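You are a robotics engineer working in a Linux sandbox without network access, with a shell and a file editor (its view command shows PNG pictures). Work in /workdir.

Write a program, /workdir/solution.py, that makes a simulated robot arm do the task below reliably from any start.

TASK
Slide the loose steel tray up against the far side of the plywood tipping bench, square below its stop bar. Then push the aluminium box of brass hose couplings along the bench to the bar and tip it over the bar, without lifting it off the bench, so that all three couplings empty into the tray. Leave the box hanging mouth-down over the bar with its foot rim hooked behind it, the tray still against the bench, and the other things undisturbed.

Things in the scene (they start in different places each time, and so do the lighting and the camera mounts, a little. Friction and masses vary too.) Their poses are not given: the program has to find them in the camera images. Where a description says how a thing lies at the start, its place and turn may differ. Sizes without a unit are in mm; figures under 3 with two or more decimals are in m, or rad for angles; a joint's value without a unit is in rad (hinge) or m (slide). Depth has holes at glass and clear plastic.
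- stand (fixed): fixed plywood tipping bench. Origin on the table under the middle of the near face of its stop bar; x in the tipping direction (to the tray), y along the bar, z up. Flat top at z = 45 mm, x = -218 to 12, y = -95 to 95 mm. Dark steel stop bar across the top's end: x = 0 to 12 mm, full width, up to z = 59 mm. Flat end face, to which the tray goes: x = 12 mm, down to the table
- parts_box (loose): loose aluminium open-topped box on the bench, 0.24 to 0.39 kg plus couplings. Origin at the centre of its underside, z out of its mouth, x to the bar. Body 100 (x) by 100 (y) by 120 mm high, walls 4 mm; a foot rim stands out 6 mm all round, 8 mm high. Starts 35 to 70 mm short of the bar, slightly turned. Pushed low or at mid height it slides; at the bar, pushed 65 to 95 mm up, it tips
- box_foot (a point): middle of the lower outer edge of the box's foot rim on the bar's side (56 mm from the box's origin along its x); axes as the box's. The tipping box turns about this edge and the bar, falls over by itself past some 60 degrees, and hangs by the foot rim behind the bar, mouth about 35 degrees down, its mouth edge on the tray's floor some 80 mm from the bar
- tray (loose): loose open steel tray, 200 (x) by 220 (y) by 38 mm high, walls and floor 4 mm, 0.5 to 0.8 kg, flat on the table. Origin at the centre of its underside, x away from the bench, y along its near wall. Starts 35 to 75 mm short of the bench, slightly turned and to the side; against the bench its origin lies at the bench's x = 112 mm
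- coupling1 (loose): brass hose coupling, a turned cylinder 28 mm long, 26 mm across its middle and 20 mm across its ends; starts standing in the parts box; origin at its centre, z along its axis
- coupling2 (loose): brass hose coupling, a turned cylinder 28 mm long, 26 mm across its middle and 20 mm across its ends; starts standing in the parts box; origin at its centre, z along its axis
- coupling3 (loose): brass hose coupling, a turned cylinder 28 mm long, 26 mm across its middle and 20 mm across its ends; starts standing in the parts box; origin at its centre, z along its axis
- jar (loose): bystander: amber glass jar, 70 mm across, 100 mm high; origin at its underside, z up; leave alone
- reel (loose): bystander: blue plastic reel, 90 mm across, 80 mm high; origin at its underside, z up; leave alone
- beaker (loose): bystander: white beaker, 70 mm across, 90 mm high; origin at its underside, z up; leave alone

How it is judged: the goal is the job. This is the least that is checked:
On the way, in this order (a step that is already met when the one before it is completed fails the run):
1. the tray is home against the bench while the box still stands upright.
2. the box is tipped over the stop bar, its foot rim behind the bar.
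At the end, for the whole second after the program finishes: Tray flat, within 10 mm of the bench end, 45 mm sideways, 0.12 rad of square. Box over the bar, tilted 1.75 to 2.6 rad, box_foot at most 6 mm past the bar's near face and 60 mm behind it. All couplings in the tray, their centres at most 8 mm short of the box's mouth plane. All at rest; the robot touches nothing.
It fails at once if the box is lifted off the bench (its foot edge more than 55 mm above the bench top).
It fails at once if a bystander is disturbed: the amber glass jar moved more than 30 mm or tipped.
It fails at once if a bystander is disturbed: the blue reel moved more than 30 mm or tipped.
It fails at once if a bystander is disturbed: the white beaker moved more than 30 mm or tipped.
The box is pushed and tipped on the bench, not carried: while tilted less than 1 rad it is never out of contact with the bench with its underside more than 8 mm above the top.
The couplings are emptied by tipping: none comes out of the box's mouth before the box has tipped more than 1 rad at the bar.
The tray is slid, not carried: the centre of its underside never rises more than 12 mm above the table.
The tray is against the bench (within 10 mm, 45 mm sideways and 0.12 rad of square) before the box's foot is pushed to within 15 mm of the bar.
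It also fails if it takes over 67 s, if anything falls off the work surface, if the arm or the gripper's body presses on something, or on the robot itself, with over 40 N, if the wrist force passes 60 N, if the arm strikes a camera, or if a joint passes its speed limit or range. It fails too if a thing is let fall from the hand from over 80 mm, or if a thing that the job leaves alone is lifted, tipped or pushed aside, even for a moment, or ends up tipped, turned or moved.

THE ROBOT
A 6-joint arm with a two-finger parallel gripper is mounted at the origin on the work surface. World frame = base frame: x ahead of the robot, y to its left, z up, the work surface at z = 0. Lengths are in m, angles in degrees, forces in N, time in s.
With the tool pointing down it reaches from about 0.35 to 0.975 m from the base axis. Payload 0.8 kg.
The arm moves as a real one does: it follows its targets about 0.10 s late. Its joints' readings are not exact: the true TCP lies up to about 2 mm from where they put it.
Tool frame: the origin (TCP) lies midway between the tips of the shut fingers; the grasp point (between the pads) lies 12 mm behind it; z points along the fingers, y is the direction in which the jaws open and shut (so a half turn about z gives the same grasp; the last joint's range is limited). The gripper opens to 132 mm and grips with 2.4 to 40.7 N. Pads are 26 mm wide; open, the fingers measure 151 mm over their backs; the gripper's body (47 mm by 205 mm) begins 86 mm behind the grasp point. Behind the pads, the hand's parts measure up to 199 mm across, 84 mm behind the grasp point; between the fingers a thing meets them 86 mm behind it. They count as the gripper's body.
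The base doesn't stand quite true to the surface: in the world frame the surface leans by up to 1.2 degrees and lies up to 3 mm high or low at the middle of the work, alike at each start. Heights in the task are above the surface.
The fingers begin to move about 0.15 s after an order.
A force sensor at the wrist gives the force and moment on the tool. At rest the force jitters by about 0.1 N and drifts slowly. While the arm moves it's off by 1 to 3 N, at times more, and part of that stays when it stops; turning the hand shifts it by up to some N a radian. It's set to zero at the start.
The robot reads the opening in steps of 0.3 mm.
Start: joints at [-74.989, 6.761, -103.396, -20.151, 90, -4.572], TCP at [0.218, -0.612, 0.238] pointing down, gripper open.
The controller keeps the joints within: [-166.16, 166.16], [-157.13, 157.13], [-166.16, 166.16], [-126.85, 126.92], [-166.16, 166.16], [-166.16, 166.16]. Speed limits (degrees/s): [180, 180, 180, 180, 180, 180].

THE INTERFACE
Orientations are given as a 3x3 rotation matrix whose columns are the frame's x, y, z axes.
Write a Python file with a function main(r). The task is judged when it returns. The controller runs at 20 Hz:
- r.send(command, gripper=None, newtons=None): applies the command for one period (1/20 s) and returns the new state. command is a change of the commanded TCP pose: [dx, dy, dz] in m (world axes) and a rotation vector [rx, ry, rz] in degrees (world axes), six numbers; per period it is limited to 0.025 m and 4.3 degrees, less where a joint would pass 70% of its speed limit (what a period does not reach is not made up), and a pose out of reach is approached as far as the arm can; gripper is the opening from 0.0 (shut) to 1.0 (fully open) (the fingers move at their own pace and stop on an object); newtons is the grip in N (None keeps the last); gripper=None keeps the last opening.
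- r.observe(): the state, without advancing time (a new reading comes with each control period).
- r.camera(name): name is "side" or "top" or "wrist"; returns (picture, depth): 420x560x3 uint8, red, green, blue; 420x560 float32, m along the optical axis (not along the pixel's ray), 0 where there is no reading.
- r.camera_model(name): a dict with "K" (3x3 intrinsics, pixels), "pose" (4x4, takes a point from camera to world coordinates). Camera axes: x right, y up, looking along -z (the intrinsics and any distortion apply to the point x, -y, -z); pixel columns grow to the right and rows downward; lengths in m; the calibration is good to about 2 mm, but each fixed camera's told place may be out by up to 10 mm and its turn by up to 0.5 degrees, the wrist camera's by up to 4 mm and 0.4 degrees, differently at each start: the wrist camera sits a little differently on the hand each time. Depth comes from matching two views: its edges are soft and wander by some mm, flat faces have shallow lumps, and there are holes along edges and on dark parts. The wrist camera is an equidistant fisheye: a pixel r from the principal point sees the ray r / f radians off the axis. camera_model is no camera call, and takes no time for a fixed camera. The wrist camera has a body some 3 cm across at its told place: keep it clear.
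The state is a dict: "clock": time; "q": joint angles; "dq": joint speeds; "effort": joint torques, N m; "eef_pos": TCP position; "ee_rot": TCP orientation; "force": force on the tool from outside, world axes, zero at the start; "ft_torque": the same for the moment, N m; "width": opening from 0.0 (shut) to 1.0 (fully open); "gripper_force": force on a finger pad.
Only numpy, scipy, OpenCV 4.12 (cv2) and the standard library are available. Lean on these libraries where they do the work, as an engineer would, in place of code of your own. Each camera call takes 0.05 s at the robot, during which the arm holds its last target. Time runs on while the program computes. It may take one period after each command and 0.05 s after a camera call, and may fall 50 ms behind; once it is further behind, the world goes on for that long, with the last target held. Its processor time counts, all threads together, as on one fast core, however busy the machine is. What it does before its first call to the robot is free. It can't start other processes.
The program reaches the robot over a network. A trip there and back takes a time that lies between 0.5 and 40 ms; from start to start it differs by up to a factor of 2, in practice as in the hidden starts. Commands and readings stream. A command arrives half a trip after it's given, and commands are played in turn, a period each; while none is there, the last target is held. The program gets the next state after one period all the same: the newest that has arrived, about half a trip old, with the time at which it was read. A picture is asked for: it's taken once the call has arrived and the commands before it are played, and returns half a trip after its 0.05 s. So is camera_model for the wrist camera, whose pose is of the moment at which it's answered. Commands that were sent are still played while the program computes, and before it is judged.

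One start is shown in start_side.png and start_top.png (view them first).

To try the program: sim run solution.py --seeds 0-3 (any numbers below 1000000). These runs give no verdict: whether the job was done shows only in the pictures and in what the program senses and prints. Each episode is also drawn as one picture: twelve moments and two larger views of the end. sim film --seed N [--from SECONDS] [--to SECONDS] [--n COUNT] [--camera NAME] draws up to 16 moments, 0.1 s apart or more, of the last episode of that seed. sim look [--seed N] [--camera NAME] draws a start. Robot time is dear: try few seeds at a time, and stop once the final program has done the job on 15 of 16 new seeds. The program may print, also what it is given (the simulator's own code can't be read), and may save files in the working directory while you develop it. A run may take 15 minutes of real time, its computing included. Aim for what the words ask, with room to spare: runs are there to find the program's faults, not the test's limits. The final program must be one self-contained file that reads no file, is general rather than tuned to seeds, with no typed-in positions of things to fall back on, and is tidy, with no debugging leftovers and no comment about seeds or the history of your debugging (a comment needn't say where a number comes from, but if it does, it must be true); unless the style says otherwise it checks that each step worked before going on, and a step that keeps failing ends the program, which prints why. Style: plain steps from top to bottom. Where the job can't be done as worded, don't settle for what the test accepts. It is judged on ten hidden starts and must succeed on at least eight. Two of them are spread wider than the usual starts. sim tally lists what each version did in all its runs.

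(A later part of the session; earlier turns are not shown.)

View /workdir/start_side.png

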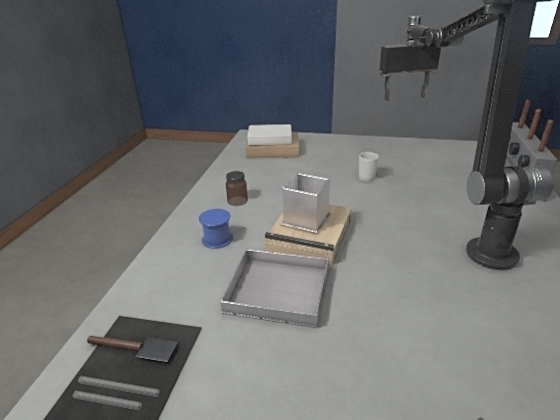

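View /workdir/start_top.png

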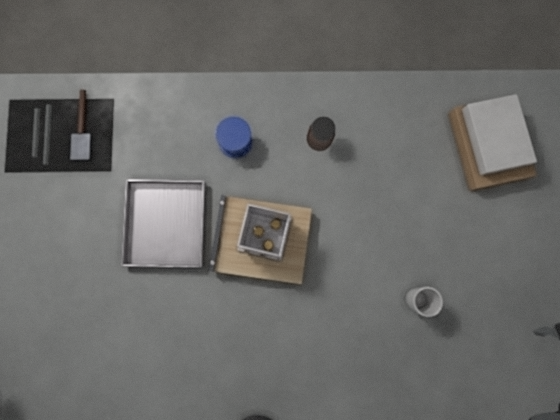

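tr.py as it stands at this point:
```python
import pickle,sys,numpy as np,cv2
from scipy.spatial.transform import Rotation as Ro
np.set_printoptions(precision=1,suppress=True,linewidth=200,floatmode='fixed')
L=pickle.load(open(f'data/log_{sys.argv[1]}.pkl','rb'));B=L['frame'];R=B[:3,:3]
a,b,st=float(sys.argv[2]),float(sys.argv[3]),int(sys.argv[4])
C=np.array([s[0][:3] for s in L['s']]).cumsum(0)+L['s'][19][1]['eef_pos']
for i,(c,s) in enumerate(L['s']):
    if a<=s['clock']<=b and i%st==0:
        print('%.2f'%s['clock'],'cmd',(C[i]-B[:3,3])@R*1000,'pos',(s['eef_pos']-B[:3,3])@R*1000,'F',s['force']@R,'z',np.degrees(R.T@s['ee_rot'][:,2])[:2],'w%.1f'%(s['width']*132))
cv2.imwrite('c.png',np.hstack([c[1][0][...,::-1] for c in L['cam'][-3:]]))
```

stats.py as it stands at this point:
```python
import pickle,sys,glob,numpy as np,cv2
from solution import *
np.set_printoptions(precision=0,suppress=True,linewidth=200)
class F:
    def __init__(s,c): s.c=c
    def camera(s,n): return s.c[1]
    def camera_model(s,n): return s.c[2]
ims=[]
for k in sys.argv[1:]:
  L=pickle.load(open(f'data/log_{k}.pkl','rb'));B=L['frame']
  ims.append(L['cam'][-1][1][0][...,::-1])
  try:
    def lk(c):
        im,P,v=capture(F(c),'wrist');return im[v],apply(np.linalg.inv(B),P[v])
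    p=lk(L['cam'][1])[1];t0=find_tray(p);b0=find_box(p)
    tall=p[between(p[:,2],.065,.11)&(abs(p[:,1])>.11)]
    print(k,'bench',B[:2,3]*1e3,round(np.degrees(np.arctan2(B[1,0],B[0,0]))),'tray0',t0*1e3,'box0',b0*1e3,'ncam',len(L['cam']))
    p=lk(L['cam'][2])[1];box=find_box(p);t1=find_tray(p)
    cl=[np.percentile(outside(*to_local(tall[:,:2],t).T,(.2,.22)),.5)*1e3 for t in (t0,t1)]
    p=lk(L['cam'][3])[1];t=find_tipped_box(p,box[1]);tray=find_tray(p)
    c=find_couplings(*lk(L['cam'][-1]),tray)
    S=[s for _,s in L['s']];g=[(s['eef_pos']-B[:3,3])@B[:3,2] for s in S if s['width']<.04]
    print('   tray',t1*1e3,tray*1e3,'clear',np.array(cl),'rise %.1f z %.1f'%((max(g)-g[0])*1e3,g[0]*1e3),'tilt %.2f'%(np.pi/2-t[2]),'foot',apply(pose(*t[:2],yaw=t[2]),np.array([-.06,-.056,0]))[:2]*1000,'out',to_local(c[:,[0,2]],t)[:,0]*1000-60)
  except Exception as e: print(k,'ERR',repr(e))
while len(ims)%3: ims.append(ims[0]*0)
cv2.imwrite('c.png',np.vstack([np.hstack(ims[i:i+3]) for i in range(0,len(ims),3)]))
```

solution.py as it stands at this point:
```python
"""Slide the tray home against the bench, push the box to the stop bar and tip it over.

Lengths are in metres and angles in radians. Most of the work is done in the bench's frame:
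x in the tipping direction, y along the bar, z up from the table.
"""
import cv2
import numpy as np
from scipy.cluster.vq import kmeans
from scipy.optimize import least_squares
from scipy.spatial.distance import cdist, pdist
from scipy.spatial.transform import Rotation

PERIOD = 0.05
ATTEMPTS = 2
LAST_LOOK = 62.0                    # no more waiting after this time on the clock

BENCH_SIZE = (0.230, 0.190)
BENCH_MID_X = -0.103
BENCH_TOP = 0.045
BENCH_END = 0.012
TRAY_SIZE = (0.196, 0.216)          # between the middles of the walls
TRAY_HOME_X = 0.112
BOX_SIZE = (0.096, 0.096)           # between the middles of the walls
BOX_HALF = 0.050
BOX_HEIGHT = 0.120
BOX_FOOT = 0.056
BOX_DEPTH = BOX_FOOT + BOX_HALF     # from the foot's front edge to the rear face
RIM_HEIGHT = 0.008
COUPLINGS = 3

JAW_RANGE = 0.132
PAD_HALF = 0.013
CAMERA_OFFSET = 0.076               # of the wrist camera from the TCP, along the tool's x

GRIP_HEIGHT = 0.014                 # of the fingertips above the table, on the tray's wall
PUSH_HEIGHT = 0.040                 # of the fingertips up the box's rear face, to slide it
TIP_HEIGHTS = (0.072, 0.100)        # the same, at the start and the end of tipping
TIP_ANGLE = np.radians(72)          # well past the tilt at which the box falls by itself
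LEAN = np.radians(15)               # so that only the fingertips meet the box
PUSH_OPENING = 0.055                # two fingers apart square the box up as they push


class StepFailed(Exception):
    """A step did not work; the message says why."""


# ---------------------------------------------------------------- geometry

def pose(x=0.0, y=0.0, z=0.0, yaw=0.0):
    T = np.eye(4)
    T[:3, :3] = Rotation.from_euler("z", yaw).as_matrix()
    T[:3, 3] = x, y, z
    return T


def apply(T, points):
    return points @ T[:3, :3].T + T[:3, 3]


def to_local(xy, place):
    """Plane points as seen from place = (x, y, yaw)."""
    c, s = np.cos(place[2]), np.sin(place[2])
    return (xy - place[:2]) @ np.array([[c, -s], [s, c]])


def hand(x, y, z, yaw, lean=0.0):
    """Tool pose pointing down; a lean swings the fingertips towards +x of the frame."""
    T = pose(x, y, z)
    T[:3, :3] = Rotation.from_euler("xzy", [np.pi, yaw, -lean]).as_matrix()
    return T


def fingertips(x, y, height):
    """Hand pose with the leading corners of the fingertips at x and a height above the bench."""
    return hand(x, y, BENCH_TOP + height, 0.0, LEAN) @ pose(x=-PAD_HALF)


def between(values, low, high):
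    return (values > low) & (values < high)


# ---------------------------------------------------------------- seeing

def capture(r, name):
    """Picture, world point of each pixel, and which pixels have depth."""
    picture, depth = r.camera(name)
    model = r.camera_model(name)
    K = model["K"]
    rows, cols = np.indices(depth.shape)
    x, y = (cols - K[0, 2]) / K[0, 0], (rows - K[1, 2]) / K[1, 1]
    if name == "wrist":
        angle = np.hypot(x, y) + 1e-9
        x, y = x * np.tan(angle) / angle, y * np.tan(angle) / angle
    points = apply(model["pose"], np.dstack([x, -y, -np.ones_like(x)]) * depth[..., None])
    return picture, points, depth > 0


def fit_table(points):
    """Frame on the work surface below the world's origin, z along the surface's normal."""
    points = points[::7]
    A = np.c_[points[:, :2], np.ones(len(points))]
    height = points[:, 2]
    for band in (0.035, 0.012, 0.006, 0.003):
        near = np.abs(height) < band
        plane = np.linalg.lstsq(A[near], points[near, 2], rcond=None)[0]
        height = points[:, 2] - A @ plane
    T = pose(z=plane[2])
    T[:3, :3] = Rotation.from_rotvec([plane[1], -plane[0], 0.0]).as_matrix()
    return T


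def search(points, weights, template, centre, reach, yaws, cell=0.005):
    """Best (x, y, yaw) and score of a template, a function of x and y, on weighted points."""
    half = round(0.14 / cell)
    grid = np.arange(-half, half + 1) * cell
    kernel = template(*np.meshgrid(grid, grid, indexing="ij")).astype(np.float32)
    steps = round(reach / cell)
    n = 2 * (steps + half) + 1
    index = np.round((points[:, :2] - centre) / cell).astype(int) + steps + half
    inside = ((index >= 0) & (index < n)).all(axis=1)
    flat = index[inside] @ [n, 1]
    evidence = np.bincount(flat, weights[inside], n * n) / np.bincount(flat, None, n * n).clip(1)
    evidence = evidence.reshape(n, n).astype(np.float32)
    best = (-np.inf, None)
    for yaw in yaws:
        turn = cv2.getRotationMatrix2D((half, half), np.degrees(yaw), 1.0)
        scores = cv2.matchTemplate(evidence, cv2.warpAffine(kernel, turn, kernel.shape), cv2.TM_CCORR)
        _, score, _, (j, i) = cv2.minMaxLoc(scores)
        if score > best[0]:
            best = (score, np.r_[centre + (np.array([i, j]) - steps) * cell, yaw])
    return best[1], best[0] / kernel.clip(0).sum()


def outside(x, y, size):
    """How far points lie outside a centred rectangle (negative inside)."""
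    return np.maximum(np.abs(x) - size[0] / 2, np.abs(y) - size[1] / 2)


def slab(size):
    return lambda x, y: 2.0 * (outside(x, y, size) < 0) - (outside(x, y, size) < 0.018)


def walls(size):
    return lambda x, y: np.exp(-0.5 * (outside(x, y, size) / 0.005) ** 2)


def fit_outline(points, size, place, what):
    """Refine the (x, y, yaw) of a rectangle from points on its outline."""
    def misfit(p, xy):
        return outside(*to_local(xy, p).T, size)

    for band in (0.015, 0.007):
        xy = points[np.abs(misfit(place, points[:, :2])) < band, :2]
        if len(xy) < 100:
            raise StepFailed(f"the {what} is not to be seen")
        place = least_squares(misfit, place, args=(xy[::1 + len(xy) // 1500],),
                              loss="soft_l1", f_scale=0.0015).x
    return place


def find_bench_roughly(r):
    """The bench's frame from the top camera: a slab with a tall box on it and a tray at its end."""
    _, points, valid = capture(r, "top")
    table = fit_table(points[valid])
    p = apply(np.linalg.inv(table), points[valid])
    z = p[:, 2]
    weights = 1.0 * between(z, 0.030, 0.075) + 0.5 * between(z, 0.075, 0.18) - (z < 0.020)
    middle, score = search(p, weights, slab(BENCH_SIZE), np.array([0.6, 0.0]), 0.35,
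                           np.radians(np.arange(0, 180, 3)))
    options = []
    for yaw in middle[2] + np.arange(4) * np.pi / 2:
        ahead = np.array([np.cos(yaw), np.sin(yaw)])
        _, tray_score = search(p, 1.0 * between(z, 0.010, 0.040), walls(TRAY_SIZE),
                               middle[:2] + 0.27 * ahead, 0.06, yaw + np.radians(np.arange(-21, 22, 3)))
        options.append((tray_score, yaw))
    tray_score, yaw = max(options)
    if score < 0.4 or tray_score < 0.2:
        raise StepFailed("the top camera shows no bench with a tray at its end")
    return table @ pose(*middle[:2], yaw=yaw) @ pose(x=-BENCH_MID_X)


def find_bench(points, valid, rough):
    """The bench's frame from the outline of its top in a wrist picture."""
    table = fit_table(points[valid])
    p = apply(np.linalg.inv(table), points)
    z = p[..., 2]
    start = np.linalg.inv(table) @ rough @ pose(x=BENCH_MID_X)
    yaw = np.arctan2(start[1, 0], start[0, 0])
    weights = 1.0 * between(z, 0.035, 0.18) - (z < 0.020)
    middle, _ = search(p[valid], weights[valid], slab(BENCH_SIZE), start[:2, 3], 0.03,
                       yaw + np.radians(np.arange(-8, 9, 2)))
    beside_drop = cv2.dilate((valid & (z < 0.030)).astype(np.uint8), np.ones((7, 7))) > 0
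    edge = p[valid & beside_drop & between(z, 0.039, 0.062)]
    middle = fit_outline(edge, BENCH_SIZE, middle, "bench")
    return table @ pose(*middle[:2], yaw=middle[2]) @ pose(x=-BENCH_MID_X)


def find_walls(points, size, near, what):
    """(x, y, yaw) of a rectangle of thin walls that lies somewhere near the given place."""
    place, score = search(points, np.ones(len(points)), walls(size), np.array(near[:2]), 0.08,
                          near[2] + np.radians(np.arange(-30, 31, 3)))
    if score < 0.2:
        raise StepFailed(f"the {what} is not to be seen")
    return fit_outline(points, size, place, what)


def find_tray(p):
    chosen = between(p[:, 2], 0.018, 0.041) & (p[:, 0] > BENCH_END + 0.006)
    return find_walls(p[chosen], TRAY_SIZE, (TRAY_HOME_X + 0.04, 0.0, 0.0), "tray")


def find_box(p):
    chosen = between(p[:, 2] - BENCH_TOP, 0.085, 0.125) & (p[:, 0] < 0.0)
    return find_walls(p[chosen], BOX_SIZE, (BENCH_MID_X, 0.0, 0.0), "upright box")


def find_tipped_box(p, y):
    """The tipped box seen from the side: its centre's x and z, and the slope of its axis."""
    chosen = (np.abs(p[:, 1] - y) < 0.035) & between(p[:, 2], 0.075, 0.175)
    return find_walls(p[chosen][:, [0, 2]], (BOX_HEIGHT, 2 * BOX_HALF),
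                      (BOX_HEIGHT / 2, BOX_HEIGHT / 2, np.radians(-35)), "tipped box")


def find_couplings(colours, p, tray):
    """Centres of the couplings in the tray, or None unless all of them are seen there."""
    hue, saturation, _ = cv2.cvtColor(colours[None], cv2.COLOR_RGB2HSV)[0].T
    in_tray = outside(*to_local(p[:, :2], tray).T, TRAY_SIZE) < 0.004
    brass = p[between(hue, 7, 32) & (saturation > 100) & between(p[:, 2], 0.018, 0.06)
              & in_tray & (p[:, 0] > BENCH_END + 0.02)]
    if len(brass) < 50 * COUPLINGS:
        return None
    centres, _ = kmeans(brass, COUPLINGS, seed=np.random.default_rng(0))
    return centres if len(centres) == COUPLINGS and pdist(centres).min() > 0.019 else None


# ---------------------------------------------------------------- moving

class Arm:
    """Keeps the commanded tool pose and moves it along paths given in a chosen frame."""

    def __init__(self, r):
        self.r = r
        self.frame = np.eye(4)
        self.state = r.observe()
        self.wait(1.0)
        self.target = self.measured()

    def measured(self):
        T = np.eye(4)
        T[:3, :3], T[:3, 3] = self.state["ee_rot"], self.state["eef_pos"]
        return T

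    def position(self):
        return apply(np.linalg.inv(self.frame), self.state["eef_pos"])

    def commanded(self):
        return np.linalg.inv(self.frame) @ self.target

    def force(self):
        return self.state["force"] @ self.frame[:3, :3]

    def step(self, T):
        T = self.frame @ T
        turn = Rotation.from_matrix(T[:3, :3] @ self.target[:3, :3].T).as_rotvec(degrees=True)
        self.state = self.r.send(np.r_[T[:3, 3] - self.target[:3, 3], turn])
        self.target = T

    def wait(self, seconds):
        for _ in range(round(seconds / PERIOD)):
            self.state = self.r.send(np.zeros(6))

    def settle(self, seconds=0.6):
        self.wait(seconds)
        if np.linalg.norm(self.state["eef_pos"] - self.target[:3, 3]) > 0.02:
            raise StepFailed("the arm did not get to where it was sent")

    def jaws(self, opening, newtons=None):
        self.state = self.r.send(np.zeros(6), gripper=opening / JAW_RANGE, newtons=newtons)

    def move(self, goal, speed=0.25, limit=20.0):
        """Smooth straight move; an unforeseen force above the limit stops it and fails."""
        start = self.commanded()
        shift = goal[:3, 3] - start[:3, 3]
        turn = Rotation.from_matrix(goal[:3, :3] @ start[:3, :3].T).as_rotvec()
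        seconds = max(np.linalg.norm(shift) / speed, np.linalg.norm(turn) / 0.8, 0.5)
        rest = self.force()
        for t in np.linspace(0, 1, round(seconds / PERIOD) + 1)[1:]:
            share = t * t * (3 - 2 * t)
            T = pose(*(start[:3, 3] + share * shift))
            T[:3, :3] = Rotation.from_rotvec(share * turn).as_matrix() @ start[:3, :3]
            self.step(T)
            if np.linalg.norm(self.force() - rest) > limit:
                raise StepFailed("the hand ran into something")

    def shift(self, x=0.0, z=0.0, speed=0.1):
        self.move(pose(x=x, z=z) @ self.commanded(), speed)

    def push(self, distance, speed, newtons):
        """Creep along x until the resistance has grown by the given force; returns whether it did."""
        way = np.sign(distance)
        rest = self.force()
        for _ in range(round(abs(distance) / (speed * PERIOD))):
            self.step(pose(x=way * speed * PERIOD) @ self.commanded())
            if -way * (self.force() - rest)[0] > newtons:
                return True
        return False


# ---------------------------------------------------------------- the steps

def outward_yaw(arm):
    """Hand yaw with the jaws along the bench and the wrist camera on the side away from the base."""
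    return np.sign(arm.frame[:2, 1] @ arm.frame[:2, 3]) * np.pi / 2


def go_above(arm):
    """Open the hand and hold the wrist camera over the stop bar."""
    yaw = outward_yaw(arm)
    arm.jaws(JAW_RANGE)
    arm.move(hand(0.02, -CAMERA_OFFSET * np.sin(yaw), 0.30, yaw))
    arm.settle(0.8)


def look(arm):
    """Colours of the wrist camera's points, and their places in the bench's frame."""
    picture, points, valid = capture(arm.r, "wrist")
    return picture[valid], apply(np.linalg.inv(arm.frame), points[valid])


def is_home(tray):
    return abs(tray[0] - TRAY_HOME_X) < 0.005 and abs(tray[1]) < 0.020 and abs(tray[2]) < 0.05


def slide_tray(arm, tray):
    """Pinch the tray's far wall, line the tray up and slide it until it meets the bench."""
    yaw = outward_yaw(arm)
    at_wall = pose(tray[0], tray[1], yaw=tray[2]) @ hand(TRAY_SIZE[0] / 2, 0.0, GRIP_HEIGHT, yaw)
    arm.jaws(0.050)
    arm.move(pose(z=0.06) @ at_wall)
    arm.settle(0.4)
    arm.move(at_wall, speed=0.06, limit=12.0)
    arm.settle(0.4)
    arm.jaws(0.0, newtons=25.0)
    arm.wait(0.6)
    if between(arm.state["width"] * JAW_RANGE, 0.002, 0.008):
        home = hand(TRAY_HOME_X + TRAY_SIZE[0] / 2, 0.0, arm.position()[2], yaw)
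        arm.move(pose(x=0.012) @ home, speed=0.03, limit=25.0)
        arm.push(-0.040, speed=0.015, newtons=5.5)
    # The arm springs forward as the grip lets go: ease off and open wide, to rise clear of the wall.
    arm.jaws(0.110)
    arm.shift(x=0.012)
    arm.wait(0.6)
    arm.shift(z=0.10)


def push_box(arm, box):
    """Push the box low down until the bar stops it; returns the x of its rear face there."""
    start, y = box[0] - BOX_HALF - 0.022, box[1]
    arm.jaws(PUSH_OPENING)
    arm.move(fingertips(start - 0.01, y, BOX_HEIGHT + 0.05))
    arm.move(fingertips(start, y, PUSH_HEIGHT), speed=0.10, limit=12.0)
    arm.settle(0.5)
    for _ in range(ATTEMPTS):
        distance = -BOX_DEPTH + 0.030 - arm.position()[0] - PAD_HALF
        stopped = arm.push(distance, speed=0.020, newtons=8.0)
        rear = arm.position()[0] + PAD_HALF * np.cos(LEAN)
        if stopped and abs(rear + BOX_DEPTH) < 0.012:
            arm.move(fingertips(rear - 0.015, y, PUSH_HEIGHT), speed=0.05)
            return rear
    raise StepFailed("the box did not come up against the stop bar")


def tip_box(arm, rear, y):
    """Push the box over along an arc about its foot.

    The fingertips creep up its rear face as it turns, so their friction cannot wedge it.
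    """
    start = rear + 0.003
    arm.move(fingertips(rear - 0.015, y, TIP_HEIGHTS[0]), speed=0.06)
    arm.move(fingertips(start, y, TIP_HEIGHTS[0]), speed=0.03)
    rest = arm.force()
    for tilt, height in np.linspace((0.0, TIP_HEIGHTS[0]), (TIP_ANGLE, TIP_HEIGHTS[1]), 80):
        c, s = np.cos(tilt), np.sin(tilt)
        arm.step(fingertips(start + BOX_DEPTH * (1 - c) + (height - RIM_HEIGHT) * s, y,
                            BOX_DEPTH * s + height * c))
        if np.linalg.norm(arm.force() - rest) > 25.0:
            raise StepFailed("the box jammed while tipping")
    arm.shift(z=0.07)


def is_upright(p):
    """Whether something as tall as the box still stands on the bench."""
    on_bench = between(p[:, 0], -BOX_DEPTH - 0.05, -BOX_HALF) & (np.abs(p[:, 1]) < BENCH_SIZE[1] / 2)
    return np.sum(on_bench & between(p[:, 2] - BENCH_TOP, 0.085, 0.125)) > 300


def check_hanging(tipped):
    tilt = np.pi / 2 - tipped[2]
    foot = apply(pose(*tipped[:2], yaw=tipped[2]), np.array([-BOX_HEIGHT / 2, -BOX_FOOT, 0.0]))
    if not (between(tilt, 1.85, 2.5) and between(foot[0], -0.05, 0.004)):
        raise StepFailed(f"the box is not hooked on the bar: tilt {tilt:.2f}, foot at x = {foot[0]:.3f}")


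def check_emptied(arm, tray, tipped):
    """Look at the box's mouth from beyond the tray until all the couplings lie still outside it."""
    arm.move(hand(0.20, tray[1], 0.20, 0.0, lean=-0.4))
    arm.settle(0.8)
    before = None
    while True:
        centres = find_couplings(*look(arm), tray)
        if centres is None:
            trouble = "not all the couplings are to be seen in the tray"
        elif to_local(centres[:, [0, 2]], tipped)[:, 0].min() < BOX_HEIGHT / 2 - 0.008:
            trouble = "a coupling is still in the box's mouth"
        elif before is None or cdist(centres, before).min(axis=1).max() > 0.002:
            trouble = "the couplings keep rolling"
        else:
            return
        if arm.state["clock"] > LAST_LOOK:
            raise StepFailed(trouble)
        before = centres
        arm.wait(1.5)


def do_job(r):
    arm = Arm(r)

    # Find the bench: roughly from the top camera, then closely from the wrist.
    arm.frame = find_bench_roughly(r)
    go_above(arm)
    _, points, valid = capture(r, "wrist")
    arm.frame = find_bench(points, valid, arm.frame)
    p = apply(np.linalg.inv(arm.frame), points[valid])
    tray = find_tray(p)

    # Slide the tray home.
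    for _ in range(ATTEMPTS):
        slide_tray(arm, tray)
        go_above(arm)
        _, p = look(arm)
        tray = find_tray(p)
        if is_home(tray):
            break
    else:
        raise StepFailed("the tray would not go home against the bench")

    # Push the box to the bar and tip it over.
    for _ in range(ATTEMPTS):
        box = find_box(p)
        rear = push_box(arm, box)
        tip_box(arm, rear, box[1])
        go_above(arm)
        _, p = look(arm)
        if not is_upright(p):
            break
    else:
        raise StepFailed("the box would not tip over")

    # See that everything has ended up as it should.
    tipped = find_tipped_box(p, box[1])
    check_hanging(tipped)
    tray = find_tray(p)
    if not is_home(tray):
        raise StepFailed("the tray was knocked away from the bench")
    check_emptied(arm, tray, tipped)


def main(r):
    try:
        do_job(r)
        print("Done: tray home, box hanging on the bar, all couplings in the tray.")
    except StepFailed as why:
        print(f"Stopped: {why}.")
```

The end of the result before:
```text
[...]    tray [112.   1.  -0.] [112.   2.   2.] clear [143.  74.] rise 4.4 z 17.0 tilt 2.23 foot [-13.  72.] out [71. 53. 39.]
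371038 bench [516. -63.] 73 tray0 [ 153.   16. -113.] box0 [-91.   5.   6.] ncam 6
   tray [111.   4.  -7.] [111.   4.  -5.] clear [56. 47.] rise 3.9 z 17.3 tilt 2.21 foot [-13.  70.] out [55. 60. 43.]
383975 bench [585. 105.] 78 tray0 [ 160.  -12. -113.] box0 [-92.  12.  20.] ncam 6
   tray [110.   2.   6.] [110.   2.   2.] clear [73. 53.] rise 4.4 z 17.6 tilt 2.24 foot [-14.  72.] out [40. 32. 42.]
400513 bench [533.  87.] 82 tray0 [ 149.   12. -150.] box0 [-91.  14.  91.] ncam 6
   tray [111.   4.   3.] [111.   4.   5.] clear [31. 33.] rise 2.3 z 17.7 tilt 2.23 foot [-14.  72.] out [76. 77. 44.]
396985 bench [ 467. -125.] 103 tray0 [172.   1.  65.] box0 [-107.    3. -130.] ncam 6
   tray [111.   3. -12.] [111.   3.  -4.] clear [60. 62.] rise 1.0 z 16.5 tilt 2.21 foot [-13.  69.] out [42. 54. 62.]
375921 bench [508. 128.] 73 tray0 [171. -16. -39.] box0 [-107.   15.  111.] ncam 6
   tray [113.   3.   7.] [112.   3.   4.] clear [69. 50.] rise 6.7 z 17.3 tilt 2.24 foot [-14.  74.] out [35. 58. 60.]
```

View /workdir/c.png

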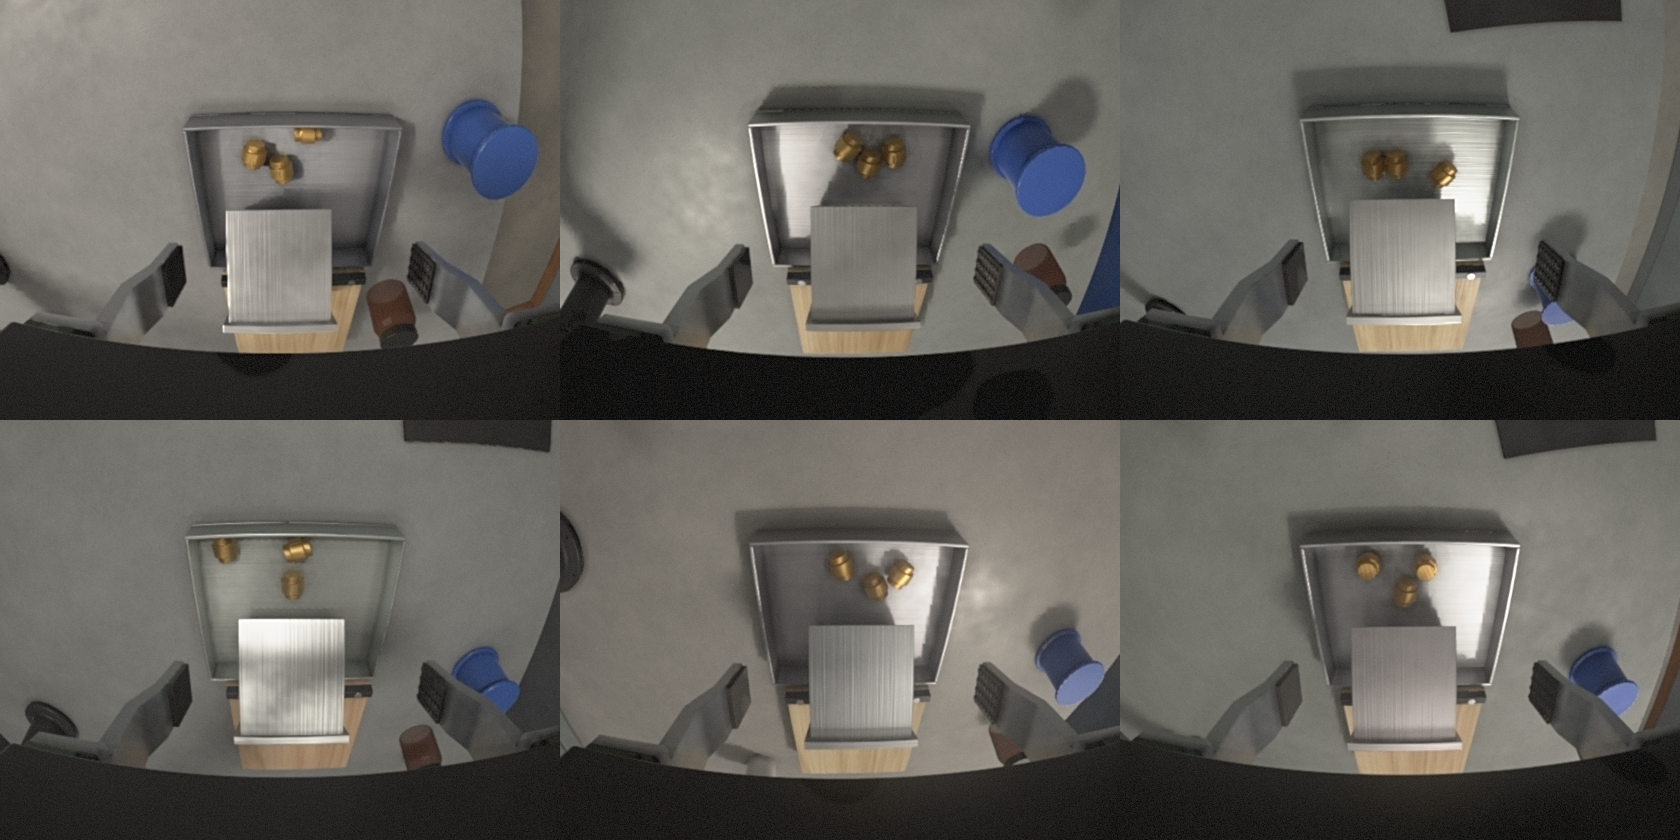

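```bash
cd /workdir; python3 tr.py 375921 8 15 3; sim film --seed 15 --from 29.4 --to 30.9 --n 16 --camera side;  python3 tr.py 375921 27 32 4
```

```text
8.02 cmd [268.7 -19.3  23.4] pos [263.8 -17.9  34.3] F [0.1 1.0 0.3] z [-0.3 -0.9] w50.1
8.17 cmd [268.7 -19.3  15.7] pos [263.2 -17.4  22.9] F [0.0 0.5 0.7] z [-0.4 -0.8] w50.1
8.32 cmd [268.7 -19.3  14.0] pos [263.0 -17.3  17.0] F [-0.1  0.6 -0.1] z [-0.4 -0.8] w50.1
8.47 cmd [268.7 -19.3  14.0] pos [263.4 -17.7  16.8] F [-0.2  0.3  0.5] z [-0.3 -0.9] w50.1
8.62 cmd [268.7 -19.3  14.0] pos [263.3 -17.5  16.6] F [-0.1  0.7  0.3] z [-0.4 -0.8] w50.1
8.77 cmd [268.7 -19.3  14.0] pos [263.3 -17.5  16.6] F [-0.4  0.6  0.3] z [-0.4 -0.8] w50.1
8.92 cmd [268.7 -19.3  14.0] pos [263.4 -17.6  16.8] F [-0.2  0.4  0.4] z [-0.3 -0.8] w40.3
9.07 cmd [268.7 -19.3  14.0] pos [263.7 -17.5  16.8] F [ 2.2 -5.1 -5.3] z [-0.3 -0.8] w10.9
9.22 cmd [268.7 -19.3  14.0] pos [265.2 -16.4  17.3] F [-0.1 -0.6  1.4] z [-0.3 -0.9] w3.8
9.37 cmd [268.6 -19.3  14.0] pos [265.2 -16.4  17.3] F [-0.0 -0.1  1.0] z [-0.3 -0.9] w3.8
9.52 cmd [266.9 -18.6  14.1] pos [265.2 -16.4  17.3] F [ 1.0 -0.9  1.6] z [-0.1 -0.9] w3.8
9.67 cmd [263.6 -17.2  14.4] pos [265.1 -16.2  17.3] F [ 3.0 -2.4  3.3] z [ 0.0 -1.0] w3.8
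9.82 cmd [259.0 -15.3  14.7] pos [262.0 -12.7  17.3] F [ 3.0 -2.8  4.5] z [-0.1 -0.9] w3.8
9.97 cmd [253.5 -13.0  15.1] pos [257.3  -8.2  17.3] F [ 4.2 -1.5  4.1] z [-0.1 -0.7] w3.8
10.12 cmd [247.4 -10.5  15.5] pos [249.7  -6.4  17.3] F [ 4.2 -0.0  4.0] z [-0.1 -0.6] w3.8
10.27 cmd [241.3  -8.0  15.9] pos [241.5  -5.1  17.3] F [3.5 0.4 3.4] z [-0.2 -0.6] w3.8
10.42 cmd [235.4  -5.5  16.3] pos [233.7  -3.8  17.4] F [3.7 0.0 2.5] z [-0.4 -0.6] w3.8
10.57 cmd [230.1  -3.3  16.7] pos [226.8  -2.2  17.4] F [ 3.4 -0.2  1.8] z [-0.5 -0.6] w3.8
10.72 cmd [225.9  -1.6  17.0] pos [221.2  -0.4  17.4] F [ 2.8 -0.4  0.9] z [-0.6 -0.6] w3.8
10.87 cmd [223.0  -0.4  17.2] pos [217.1   1.2  17.5] F [ 2.2 -0.3  0.0] z [-0.6 -0.6] w3.8
11.02 cmd [222.0  -0.0  17.3] pos [214.7   2.3  17.5] F [ 1.9  0.0 -0.6] z [-0.7 -0.7] w3.8
11.17 cmd [219.7  -0.0  17.3] pos [213.6   2.8  17.5] F [ 1.6  0.2 -1.2] z [-0.7 -0.7] w3.8
11.32 cmd [217.5  -0.0  17.3] pos [211.6   3.1  17.5] F [ 1.1  0.1 -1.9] z [-0.7 -0.6] w3.8
11.47 cmd [215.2   0.0  17.3] pos [210.3   3.9  17.5] F [ 1.6  0.7 -3.0] z [-0.5 -0.5] w3.8
11.62 cmd [213.0   0.0  17.3] pos [210.0   4.4  18.5] F [ 2.5  1.1 -3.2] z [-0.2 -0.5] w3.8
11.77 cmd [210.7   0.0  17.3] pos [209.8   4.9  19.7] F [ 3.5  1.4 -3.1] z [ 0.1 -0.4] w3.8
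11.92 cmd [208.5   0.0  17.3] pos [209.6   5.4  20.7] F [ 5.2  2.1 -3.2] z [ 0.4 -0.3] w3.8
12.07 cmd [206.2  -0.0  17.3] pos [209.5   5.9  21.7] F [ 6.8  2.2 -3.3] z [ 0.8 -0.3] w3.8
12.22 cmd [204.0  -0.0  17.3] pos [209.5   5.9  23.1] F [ 7.6  1.5 -2.7] z [ 1.1 -0.3] w3.8
12.37 cmd [205.2   0.0  17.3] pos [209.6   5.9  24.0] F [ 8.6  1.3 -3.0] z [ 1.4 -0.3] w3.8
12.52 cmd [210.0   0.0  17.3] pos [200.1   2.2  21.1] F [ 1.0  1.7 -1.5] z [-0.5 -1.1] w22.9
12.67 cmd [214.8   0.0  17.3] pos [196.7  -4.5  22.3] F [ 0.7  1.2 -0.2] z [-0.6 -1.3] w53.1
12.82 cmd [216.0   0.0  17.3] pos [202.1  -4.2  21.5] F [0.2 0.2 0.0] z [-0.4 -1.0] w83.9
12.97 cmd [216.0   0.0  17.3] pos [209.4   2.2  20.4] F [-0.7  0.2 -0.2] z [-0.6 -1.1] w107.8
13.12 cmd [216.0   0.0  17.3] pos [211.5   3.8  19.9] F [-0.5  1.0  0.5] z [-0.5 -1.0] w110.0
13.27 cmd [216.0   0.0  17.3] pos [209.4   1.1  19.7] F [-0.4  0.4  0.2] z [-0.5 -1.0] w110.0
13.42 cmd [216.0   0.0  18.0] pos [208.0  -0.5  19.7] F [0.0 0.6 0.4] z [-0.5 -0.9] w110.0
13.57 cmd [216.0   0.0  27.7] pos [206.5  -0.3  19.1] F [-0.3  0.7 -0.4] z [-0.8 -0.7] w110.0
13.72 cmd [216.0   0.0  45.5] pos [206.9   2.0  29.3] F [-0.3  0.1 -1.7] z [-0.7 -0.3] w110.0
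13.87 cmd [216.0   0.0  67.3] pos [209.9   1.4  52.9] F [-0.1  0.5 -0.2] z [-0.4 -0.6] w110.0
14.02 cmd [216.0   0.0  89.1] pos [210.5   1.8  75.9] F [-0.0  0.9  0.0] z [-0.3 -0.7] w110.0
14.17 cmd [216.0   0.0 106.9] pos [210.7   1.8  97.3] F [-0.0  0.7 -0.2] z [-0.3 -0.8] w110.0
14.32 cmd [216.0   0.0 116.6] pos [210.8   1.7 113.3] F [-0.4 -0.0  0.3] z [-0.3 -0.8] w110.0
14.47 cmd [214.8   0.5 118.4] pos [210.8   1.8 119.9] F [-0.2  0.5  0.5] z [-0.3 -0.8] w110.0
14.62 cmd [198.9   6.6 133.2] pos [208.4   4.0 125.9] F [ 0.3  0.2 -0.9] z [-0.2 -0.8] w119.8
14.77 cmd [169.1  18.2 161.0] pos [191.9  13.2 148.3] F [-0.7 -0.0 -0.7] z [-0.0 -1.1] w131.5
14.92 cmd [131.3  32.8 196.2] pos [162.2  28.3 179.7] F [-0.1  0.1 -0.5] z [ 0.1 -1.1] w132.1
picture: /workdir/pics/part_1_15.png
27.10 cmd [-101.2   15.0  136.6] pos [-112.6   16.8  134.0] F [-3.6  1.3 -0.1] z [15.1 -0.3] w55.0
27.30 cmd [-95.1  15.0 143.5] pos [-104.4   16.9  142.3] F [-3.6  1.1 -0.1] z [15.5 -0.4] w55.0
27.50 cmd [-88.5  15.0 149.9] pos [-97.2  17.0 149.2] F [-2.6  0.4 -0.9] z [15.7 -0.4] w55.0
27.70 cmd [-81.4  15.0 155.8] pos [-89.9  17.1 155.6] F [-2.8  1.0 -0.5] z [15.8 -0.3] w55.0
27.90 cmd [-73.9  15.0 161.2] pos [-82.8  17.0 161.2] F [-3.0  0.4 -0.3] z [15.7 -0.3] w55.0
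28.10 cmd [-65.9  15.0 166.1] pos [-75.2  17.0 166.3] F [-2.7  1.0 -0.9] z [15.7 -0.3] w55.0
28.30 cmd [-57.6  15.0 170.3] pos [-67.0  17.0 171.1] F [-2.9  0.9 -0.3] z [15.7 -0.4] w55.0
28.50 cmd [-48.9  15.0 173.9] pos [-58.3  16.9 176.3] F [-2.2  0.2  0.2] z [15.8 -0.5] w55.0
28.70 cmd [-39.9  15.0 176.9] pos [-48.8  17.0 180.1] F [-1.5  0.9  0.8] z [15.9 -0.5] w55.0
28.90 cmd [-30.6  15.0 179.2] pos [-40.3  17.1 181.6] F [-1.8  0.5  0.4] z [15.8 -0.3] w55.0
29.10 cmd [-21.2  15.0 180.9] pos [-31.2  17.2 182.7] F [-2.1  0.6  0.8] z [15.7 -0.3] w55.0
29.30 cmd [-11.5  15.0 181.8] pos [-22.1  17.3 183.4] F [-1.6  0.8  0.3] z [15.6 -0.3] w55.0
29.50 cmd [ -1.8  15.0 182.0] pos [-12.1  17.3 184.1] F [-2.0  0.3  0.8] z [15.7 -0.3] w55.0
29.70 cmd [  8.0  15.0 181.6] pos [ -2.3  17.1 184.3] F [-1.7  0.5  0.1] z [15.7 -0.3] w55.0
29.90 cmd [ 17.9  15.0 180.4] pos [  7.5  17.0 183.5] F [-1.3  0.5  0.2] z [15.7 -0.3] w55.0
30.10 cmd [ 27.7  15.0 178.4] pos [ 17.2  17.0 182.0] F [-1.0  0.2  0.3] z [15.6 -0.3] w55.0
30.30 cmd [ 37.4  15.0 175.8] pos [ 27.0  17.0 179.7] F [-1.0  0.4  0.5] z [15.7 -0.3] w55.0
30.50 cmd [ 44.7  15.0 174.4] pos [ 36.7  17.0 176.7] F [-1.1  0.8 -0.2] z [15.7 -0.3] w55.0
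30.70 cmd [ 44.7  15.0 193.8] pos [ 40.8  19.0 180.6] F [-1.3  0.9 -0.6] z [15.4  0.0] w55.0
30.90 cmd [ 44.7  15.0 222.9] pos [ 41.6  17.9 208.3] F [-1.4  0.9  1.3] z [15.6 -0.2] w55.0
31.10 cmd [ 44.7  15.0 242.3] pos [ 42.2  17.7 235.7] F [-0.4  0.4  0.6] z [15.6 -0.3] w55.0
31.30 cmd [ 44.5  15.5 243.8] pos [ 41.3  18.1 245.1] F [-0.8  0.3  0.5] z [15.6 -0.2] w55.0
31.50 cmd [ 43.2  18.7 246.8] pos [ 39.0  17.7 248.7] F [-1.0  0.2 -0.1] z [15.4 -0.8] w83.9
31.70 cmd [ 40.8  24.6 252.2] pos [ 34.7  18.0 256.7] F [-1.1  0.5  0.2] z [14.5 -2.1] w124.4
31.90 cmd [ 37.7  32.2 259.3] pos [ 31.9  23.5 265.2] F [-1.3 -0.0  0.1] z [12.9 -3.3] w131.8
```

View /workdir/pics/part_1_15.png

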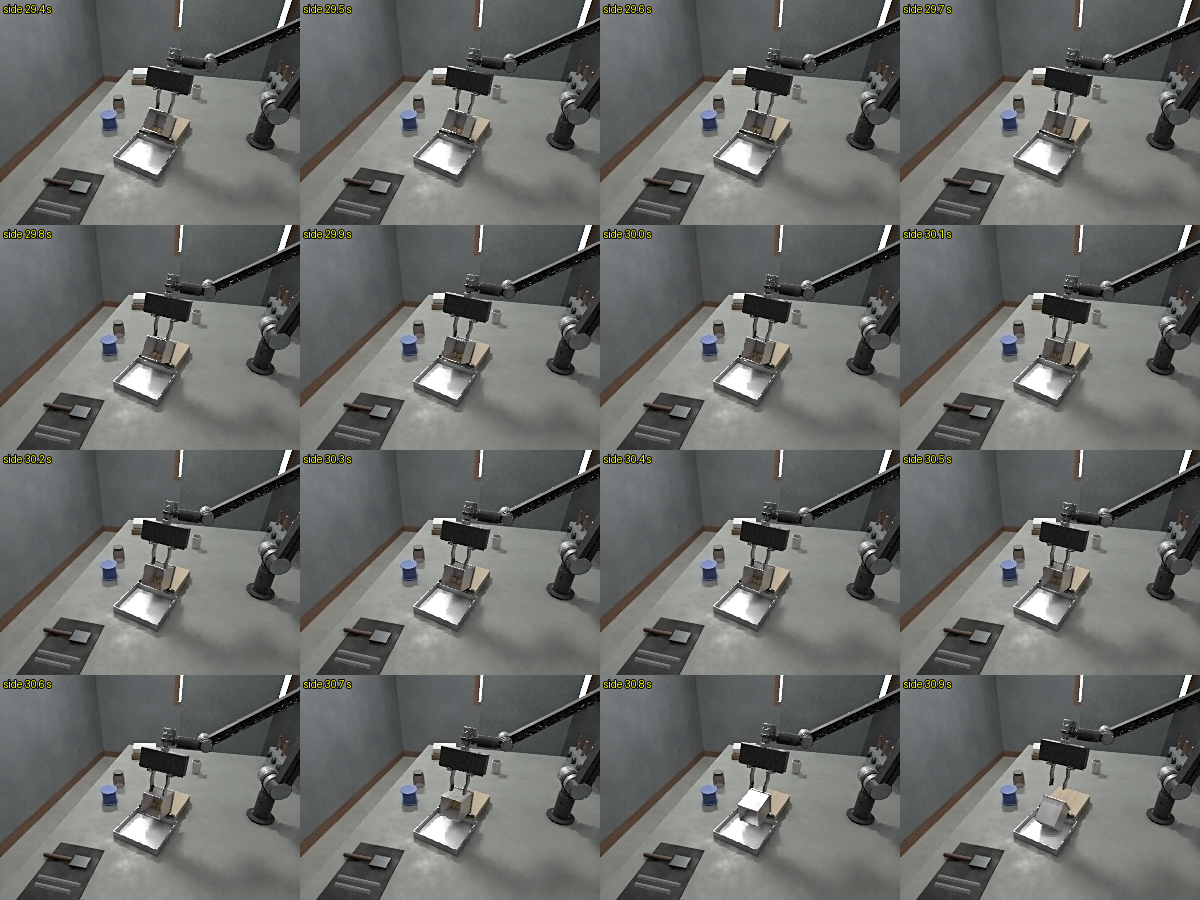

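```bash
cd /workdir; python3 - <<'E'
s=open('solution.py').read()
def rep(a,b):
    global s
    assert s.count(a)==1,a
    s=s.replace(a,b)
rep("RIM_HEIGHT = 0.008\n","")
rep("BENCH_END = 0.012\n","BENCH_END = 0.012\nBAR_HEIGHT = 0.014                  # above the bench's top\n")
rep("TIP_HEIGHTS = (0.072, 0.100)","TIP_HEIGHTS = (0.072, 0.104)")
rep("np.radians(72) ","np.radians(84) ")
rep("def fingertips(x, y, height):","def fingertips(x, y, height, lean=LEAN):")
rep("height, 0.0, LEAN) @","height, 0.0, lean) @")
rep('''        home = hand(TRAY_HOME_X + TRAY_SIZE[0] / 2, 0.0, arm.position()[2], yaw)
''','''        # Bear down a little, so that the tray stays flat when it meets the bench.
        home = hand(TRAY_HOME_X + TRAY_SIZE[0] / 2, 0.0, arm.position()[2] - 0.003, yaw)
''')
a=s.index("def tip_box");b=s.index("def is_upright")
s=s[:a]+'''def tip_box(arm, rear, y):
    """Push the box over along an arc about the top edge of the bar.

    The fingertips creep up its rear face as it turns, so their friction cannot wedge it, and the
    hand straightens on the way, so the foot rim swings through underneath them.
    """
    bar, width = rear + BOX_DEPTH, 2 * BOX_HALF
    arm.move(fingertips(rear - 0.015, y, TIP_HEIGHTS[0]), speed=0.06)
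    arm.move(fingertips(bar - width, y, TIP_HEIGHTS[0]), speed=0.03)
    rest = arm.force()
    arc = np.linspace((0.0, TIP_HEIGHTS[0], LEAN), (TIP_ANGLE, TIP_HEIGHTS[1], 0.0), 90)
    for tilt, height, lean in arc:
        c, s, up = np.cos(tilt), np.sin(tilt), height - BAR_HEIGHT
        arm.step(fingertips(bar - width * c + up * s, y, BAR_HEIGHT + width * s + up * c, lean))
        if np.linalg.norm(arm.force() - rest) > 25.0:
            raise StepFailed("the box jammed while tipping")
    arm.wait(0.3)
    arm.shift(z=0.07)


'''+s[b:]
open('solution.py','w').write(s)
E
cat solution.py wrap.txt > dev.py; sim run dev.py --seeds 15,20,21 | tee out.txt | grep -v drawn; python3 stats.py $(grep ' log ' out.txt | awk '{print $2}'); python3 tr.py 375921 26 33 3;sim film --seed 15 --from 30 --to 31.5 --n 16 --camera side
```

View /workdir/pics/part_2_15.png

```text
seed 15: ran (40.72 s, 0.33 s of it while the program computed)
  peaks (forces smoothed over 0.04 s; joint_speed as a share of its limit): {'wrist_N': 12.79, 'joint_speed': 0.55}
  printed:
    Done: tray home, box hanging on the bar, all couplings in the tray.
    log 375921
seed 20: ran (39.4 s, 0.38 s of it while the program computed)
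  peaks (forces smoothed over 0.04 s; joint_speed as a share of its limit): {'wrist_N': 12.26, 'joint_speed': 0.51}
  printed:
    Done: tray home, box hanging on the bar, all couplings in the tray.
    log 398752
seed 21: ran (40.25 s, 0.37 s of it while the program computed)
  peaks (forces smoothed over 0.04 s; joint_speed as a share of its limit): {'wrist_N': 13.47, 'joint_speed': 0.52}
  printed:
    Done: tray home, box hanging on the bar, all couplings in the tray.
    log 398196
3 run
375921 bench [508. 128.] 73 tray0 [171. -16. -39.] box0 [-107.   15.  111.] ncam 6
   tray [113.   3.   9.] [113.   3.   7.] clear [69. 50.] rise 0.4 z 17.3 tilt 2.24 foot [-14.  73.] out [45. 34. 70.]
398752 bench [471.   3.] 91 tray0 [164. -18. 141.] box0 [-98.  -2. -76.] ncam 6
   tray [113.   0.  -2.] [113.   0.   1.] clear [193. 172.] rise 0.3 z 17.0 tilt 2.21 foot [-12.  71.] out [57. 52. 57.]
398196 bench [559. -31.] 75 tray0 [ 173.   18. -120.] box0 [-90.   7.  45.] ncam 6
   tray [111.   6.  -2.] [112.   6.  -2.] clear [38. 18.] rise 0.1 z 17.4 tilt 2.22 foot [-13.  72.] out [61. 62. 34.]
26.01 cmd [-127.9   15.1  113.6] pos [-138.9   17.8  115.5] F [-1.1  0.4 -0.1] z [15.6 -0.3] w55.0
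26.16 cmd [-121.3   15.1  113.6] pos [-132.7   16.8  117.5] F [-1.1  0.3  0.3] z [15.7 -0.5] w55.0
26.31 cmd [-115.6   15.1  113.6] pos [-125.6   17.0  117.0] F [-1.2  0.2  0.4] z [15.7 -0.4] w55.0
26.46 cmd [-113.1   15.1  113.6] pos [-120.0   17.1  116.5] F [-1.1  0.3  0.4] z [15.6 -0.4] w55.0
26.61 cmd [-111.1   15.1  117.7] pos [-119.8   16.9  116.1] F [-2.4  0.9  0.4] z [15.3 -0.4] w55.0
26.76 cmd [-107.9   15.1  123.6] pos [-119.5   17.6  118.2] F [-2.9  0.1 -1.3] z [14.4 -0.1] w55.0
26.91 cmd [-104.3   15.1  129.4] pos [-114.5   17.6  125.3] F [-3.3  1.0 -0.5] z [14.3 -0.2] w55.0
27.06 cmd [-100.4   15.1  135.0] pos [-109.1   17.4  132.5] F [-2.7  1.4 -0.8] z [14.1 -0.2] w55.0
27.21 cmd [-96.1  15.1 140.4] pos [-104.6   17.1  139.0] F [-2.8  0.8 -0.5] z [13.7 -0.3] w55.0
27.36 cmd [-91.6  15.1 145.5] pos [-100.2   17.0  144.6] F [-3.2  0.5 -0.5] z [13.2 -0.4] w55.0
27.51 cmd [-86.8  15.1 150.4] pos [-95.4  17.0 149.8] F [-2.6  0.3 -0.7] z [12.7 -0.4] w55.0
27.66 cmd [-81.7  15.1 155.0] pos [-90.4  17.0 154.6] F [-2.9  0.7 -0.3] z [12.3 -0.4] w55.0
27.81 cmd [-76.3  15.1 159.4] pos [-85.2  17.0 159.1] F [-2.8  0.6 -0.3] z [11.8 -0.4] w55.0
27.96 cmd [-70.7  15.1 163.5] pos [-79.7  17.1 163.3] F [-3.0  0.6 -0.2] z [11.3 -0.3] w55.0
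28.11 cmd [-64.8  15.1 167.2] pos [-73.9  17.1 167.4] F [-2.8  0.9 -0.6] z [10.8 -0.3] w55.0
28.26 cmd [-58.7  15.1 170.6] pos [-68.0  17.1 171.6] F [-2.1  0.8 -0.0] z [10.3 -0.4] w55.0
28.41 cmd [-52.4  15.1 173.7] pos [-61.7  17.0 176.0] F [-2.6  0.4  0.2] z [ 9.9 -0.5] w55.0
28.56 cmd [-46.0  15.1 176.5] pos [-55.0  17.0 179.1] F [-2.0  0.7  0.3] z [ 9.5 -0.5] w55.0
28.71 cmd [-39.3  15.1 178.8] pos [-48.0  17.1 181.1] F [-1.4  0.7  0.5] z [ 9.0 -0.4] w55.0
28.86 cmd [-32.5  15.1 180.9] pos [-41.9  17.2 182.5] F [-1.3  0.6  0.3] z [ 8.4 -0.3] w55.0
29.01 cmd [-25.6  15.1 182.5] pos [-35.4  17.3 183.9] F [-1.8  0.8 -0.1] z [ 7.8 -0.3] w55.0
29.16 cmd [-18.6  15.1 183.8] pos [-28.5  17.3 185.4] F [-2.0  0.5  0.5] z [ 7.3 -0.3] w55.0
29.31 cmd [-11.6  15.1 184.6] pos [-21.8  17.2 186.5] F [-1.6  1.1  0.2] z [ 6.8 -0.3] w55.0
29.46 cmd [ -4.4  15.1 185.1] pos [-14.6  17.1 187.3] F [-1.5  0.4  0.4] z [ 6.3 -0.3] w55.0
29.61 cmd [  2.8  15.1 185.2] pos [ -7.4  17.1 187.7] F [-1.7  0.8  0.4] z [ 5.8 -0.3] w55.0
29.76 cmd [ 10.0  15.1 184.9] pos [ -0.2  17.1 187.6] F [-1.7  0.5  0.1] z [ 5.3 -0.3] w55.0
29.91 cmd [ 17.2  15.1 184.1] pos [  6.9  17.1 187.2] F [-1.4  0.4  0.2] z [ 4.8 -0.3] w55.0
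30.06 cmd [ 24.3  15.1 183.0] pos [ 14.1  17.2 186.2] F [-1.4  0.5  0.4] z [ 4.2 -0.3] w55.0
30.21 cmd [ 31.5  15.1 181.5] pos [ 21.1  17.3 184.9] F [-1.5  0.5  0.3] z [ 3.7 -0.3] w55.0
30.36 cmd [ 38.5  15.1 179.5] pos [ 28.1  17.5 183.0] F [-1.4  0.6  0.5] z [ 3.2 -0.2] w55.0
30.51 cmd [ 45.5  15.1 177.2] pos [ 35.3  17.4 181.1] F [-1.4  0.7 -0.1] z [ 2.7 -0.3] w55.0
30.66 cmd [ 52.3  15.1 174.5] pos [ 42.2  17.2 178.7] F [-1.6  0.5  0.6] z [ 2.2 -0.3] w55.0
30.81 cmd [ 59.0  15.1 171.4] pos [ 49.0  17.1 175.9] F [-1.3  1.0  0.3] z [ 1.7 -0.3] w55.0
30.96 cmd [ 65.5  15.1 167.9] pos [ 55.6  17.1 172.7] F [-1.5  0.6  0.7] z [ 1.2 -0.3] w55.0
31.11 cmd [ 65.5  15.1 167.9] pos [ 60.9  18.2 170.0] F [-0.6  0.7  0.6] z [ 0.9 -0.3] w55.0
31.26 cmd [ 65.5  15.1 167.9] pos [ 63.0  19.2 170.4] F [-0.9  0.6  0.4] z [ 0.9 -0.3] w55.0
31.41 cmd [ 65.5  15.1 176.1] pos [ 62.9  19.2 170.5] F [-1.1  0.6  0.3] z [ 0.8 -0.3] w55.0
31.56 cmd [ 65.5  15.1 195.4] pos [ 61.0  19.1 179.9] F [-0.5  0.2 -0.2] z [0.6 0.0] w55.0
31.71 cmd [ 65.5  15.1 217.5] pos [ 61.3  16.9 203.3] F [-1.2  0.4  0.4] z [ 0.8 -0.3] w55.0
31.86 cmd [ 65.5  15.1 234.0] pos [ 61.2  16.5 224.7] F [-0.5  0.1  0.3] z [ 0.8 -0.4] w55.0
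32.01 cmd [ 65.5  15.1 237.9] pos [ 61.1  16.3 238.6] F [-1.0  0.7  0.6] z [ 0.9 -0.5] w55.0
32.16 cmd [ 64.8  16.1 238.9] pos [ 59.8  17.5 239.5] F [-0.7  0.3  0.1] z [ 0.7 -0.3] w57.5
32.31 cmd [ 62.6  19.0 241.8] pos [ 59.2  18.0 243.3] F [-0.8  0.3  0.2] z [ 0.9 -0.5] w83.9
32.46 cmd [ 59.4  23.3 246.3] pos [ 57.5  20.1 249.1] F [-1.4  0.6 -0.3] z [ 1.0 -0.7] w114.6
32.61 cmd [ 55.3  28.9 251.9] pos [ 54.9  23.3 257.0] F [-1.0  0.3  0.6] z [ 1.1 -1.1] w131.0
32.76 cmd [ 50.5  35.2 258.4] pos [ 50.6  29.2 263.1] F [-0.7  0.4 -0.1] z [ 1.0 -1.2] w132.1
32.91 cmd [ 45.4  42.1 265.4] pos [ 45.7  35.7 270.0] F [-0.8  1.1  0.2] z [ 0.9 -1.3] w132.1
picture: /workdir/pics/part_2_15.png
```

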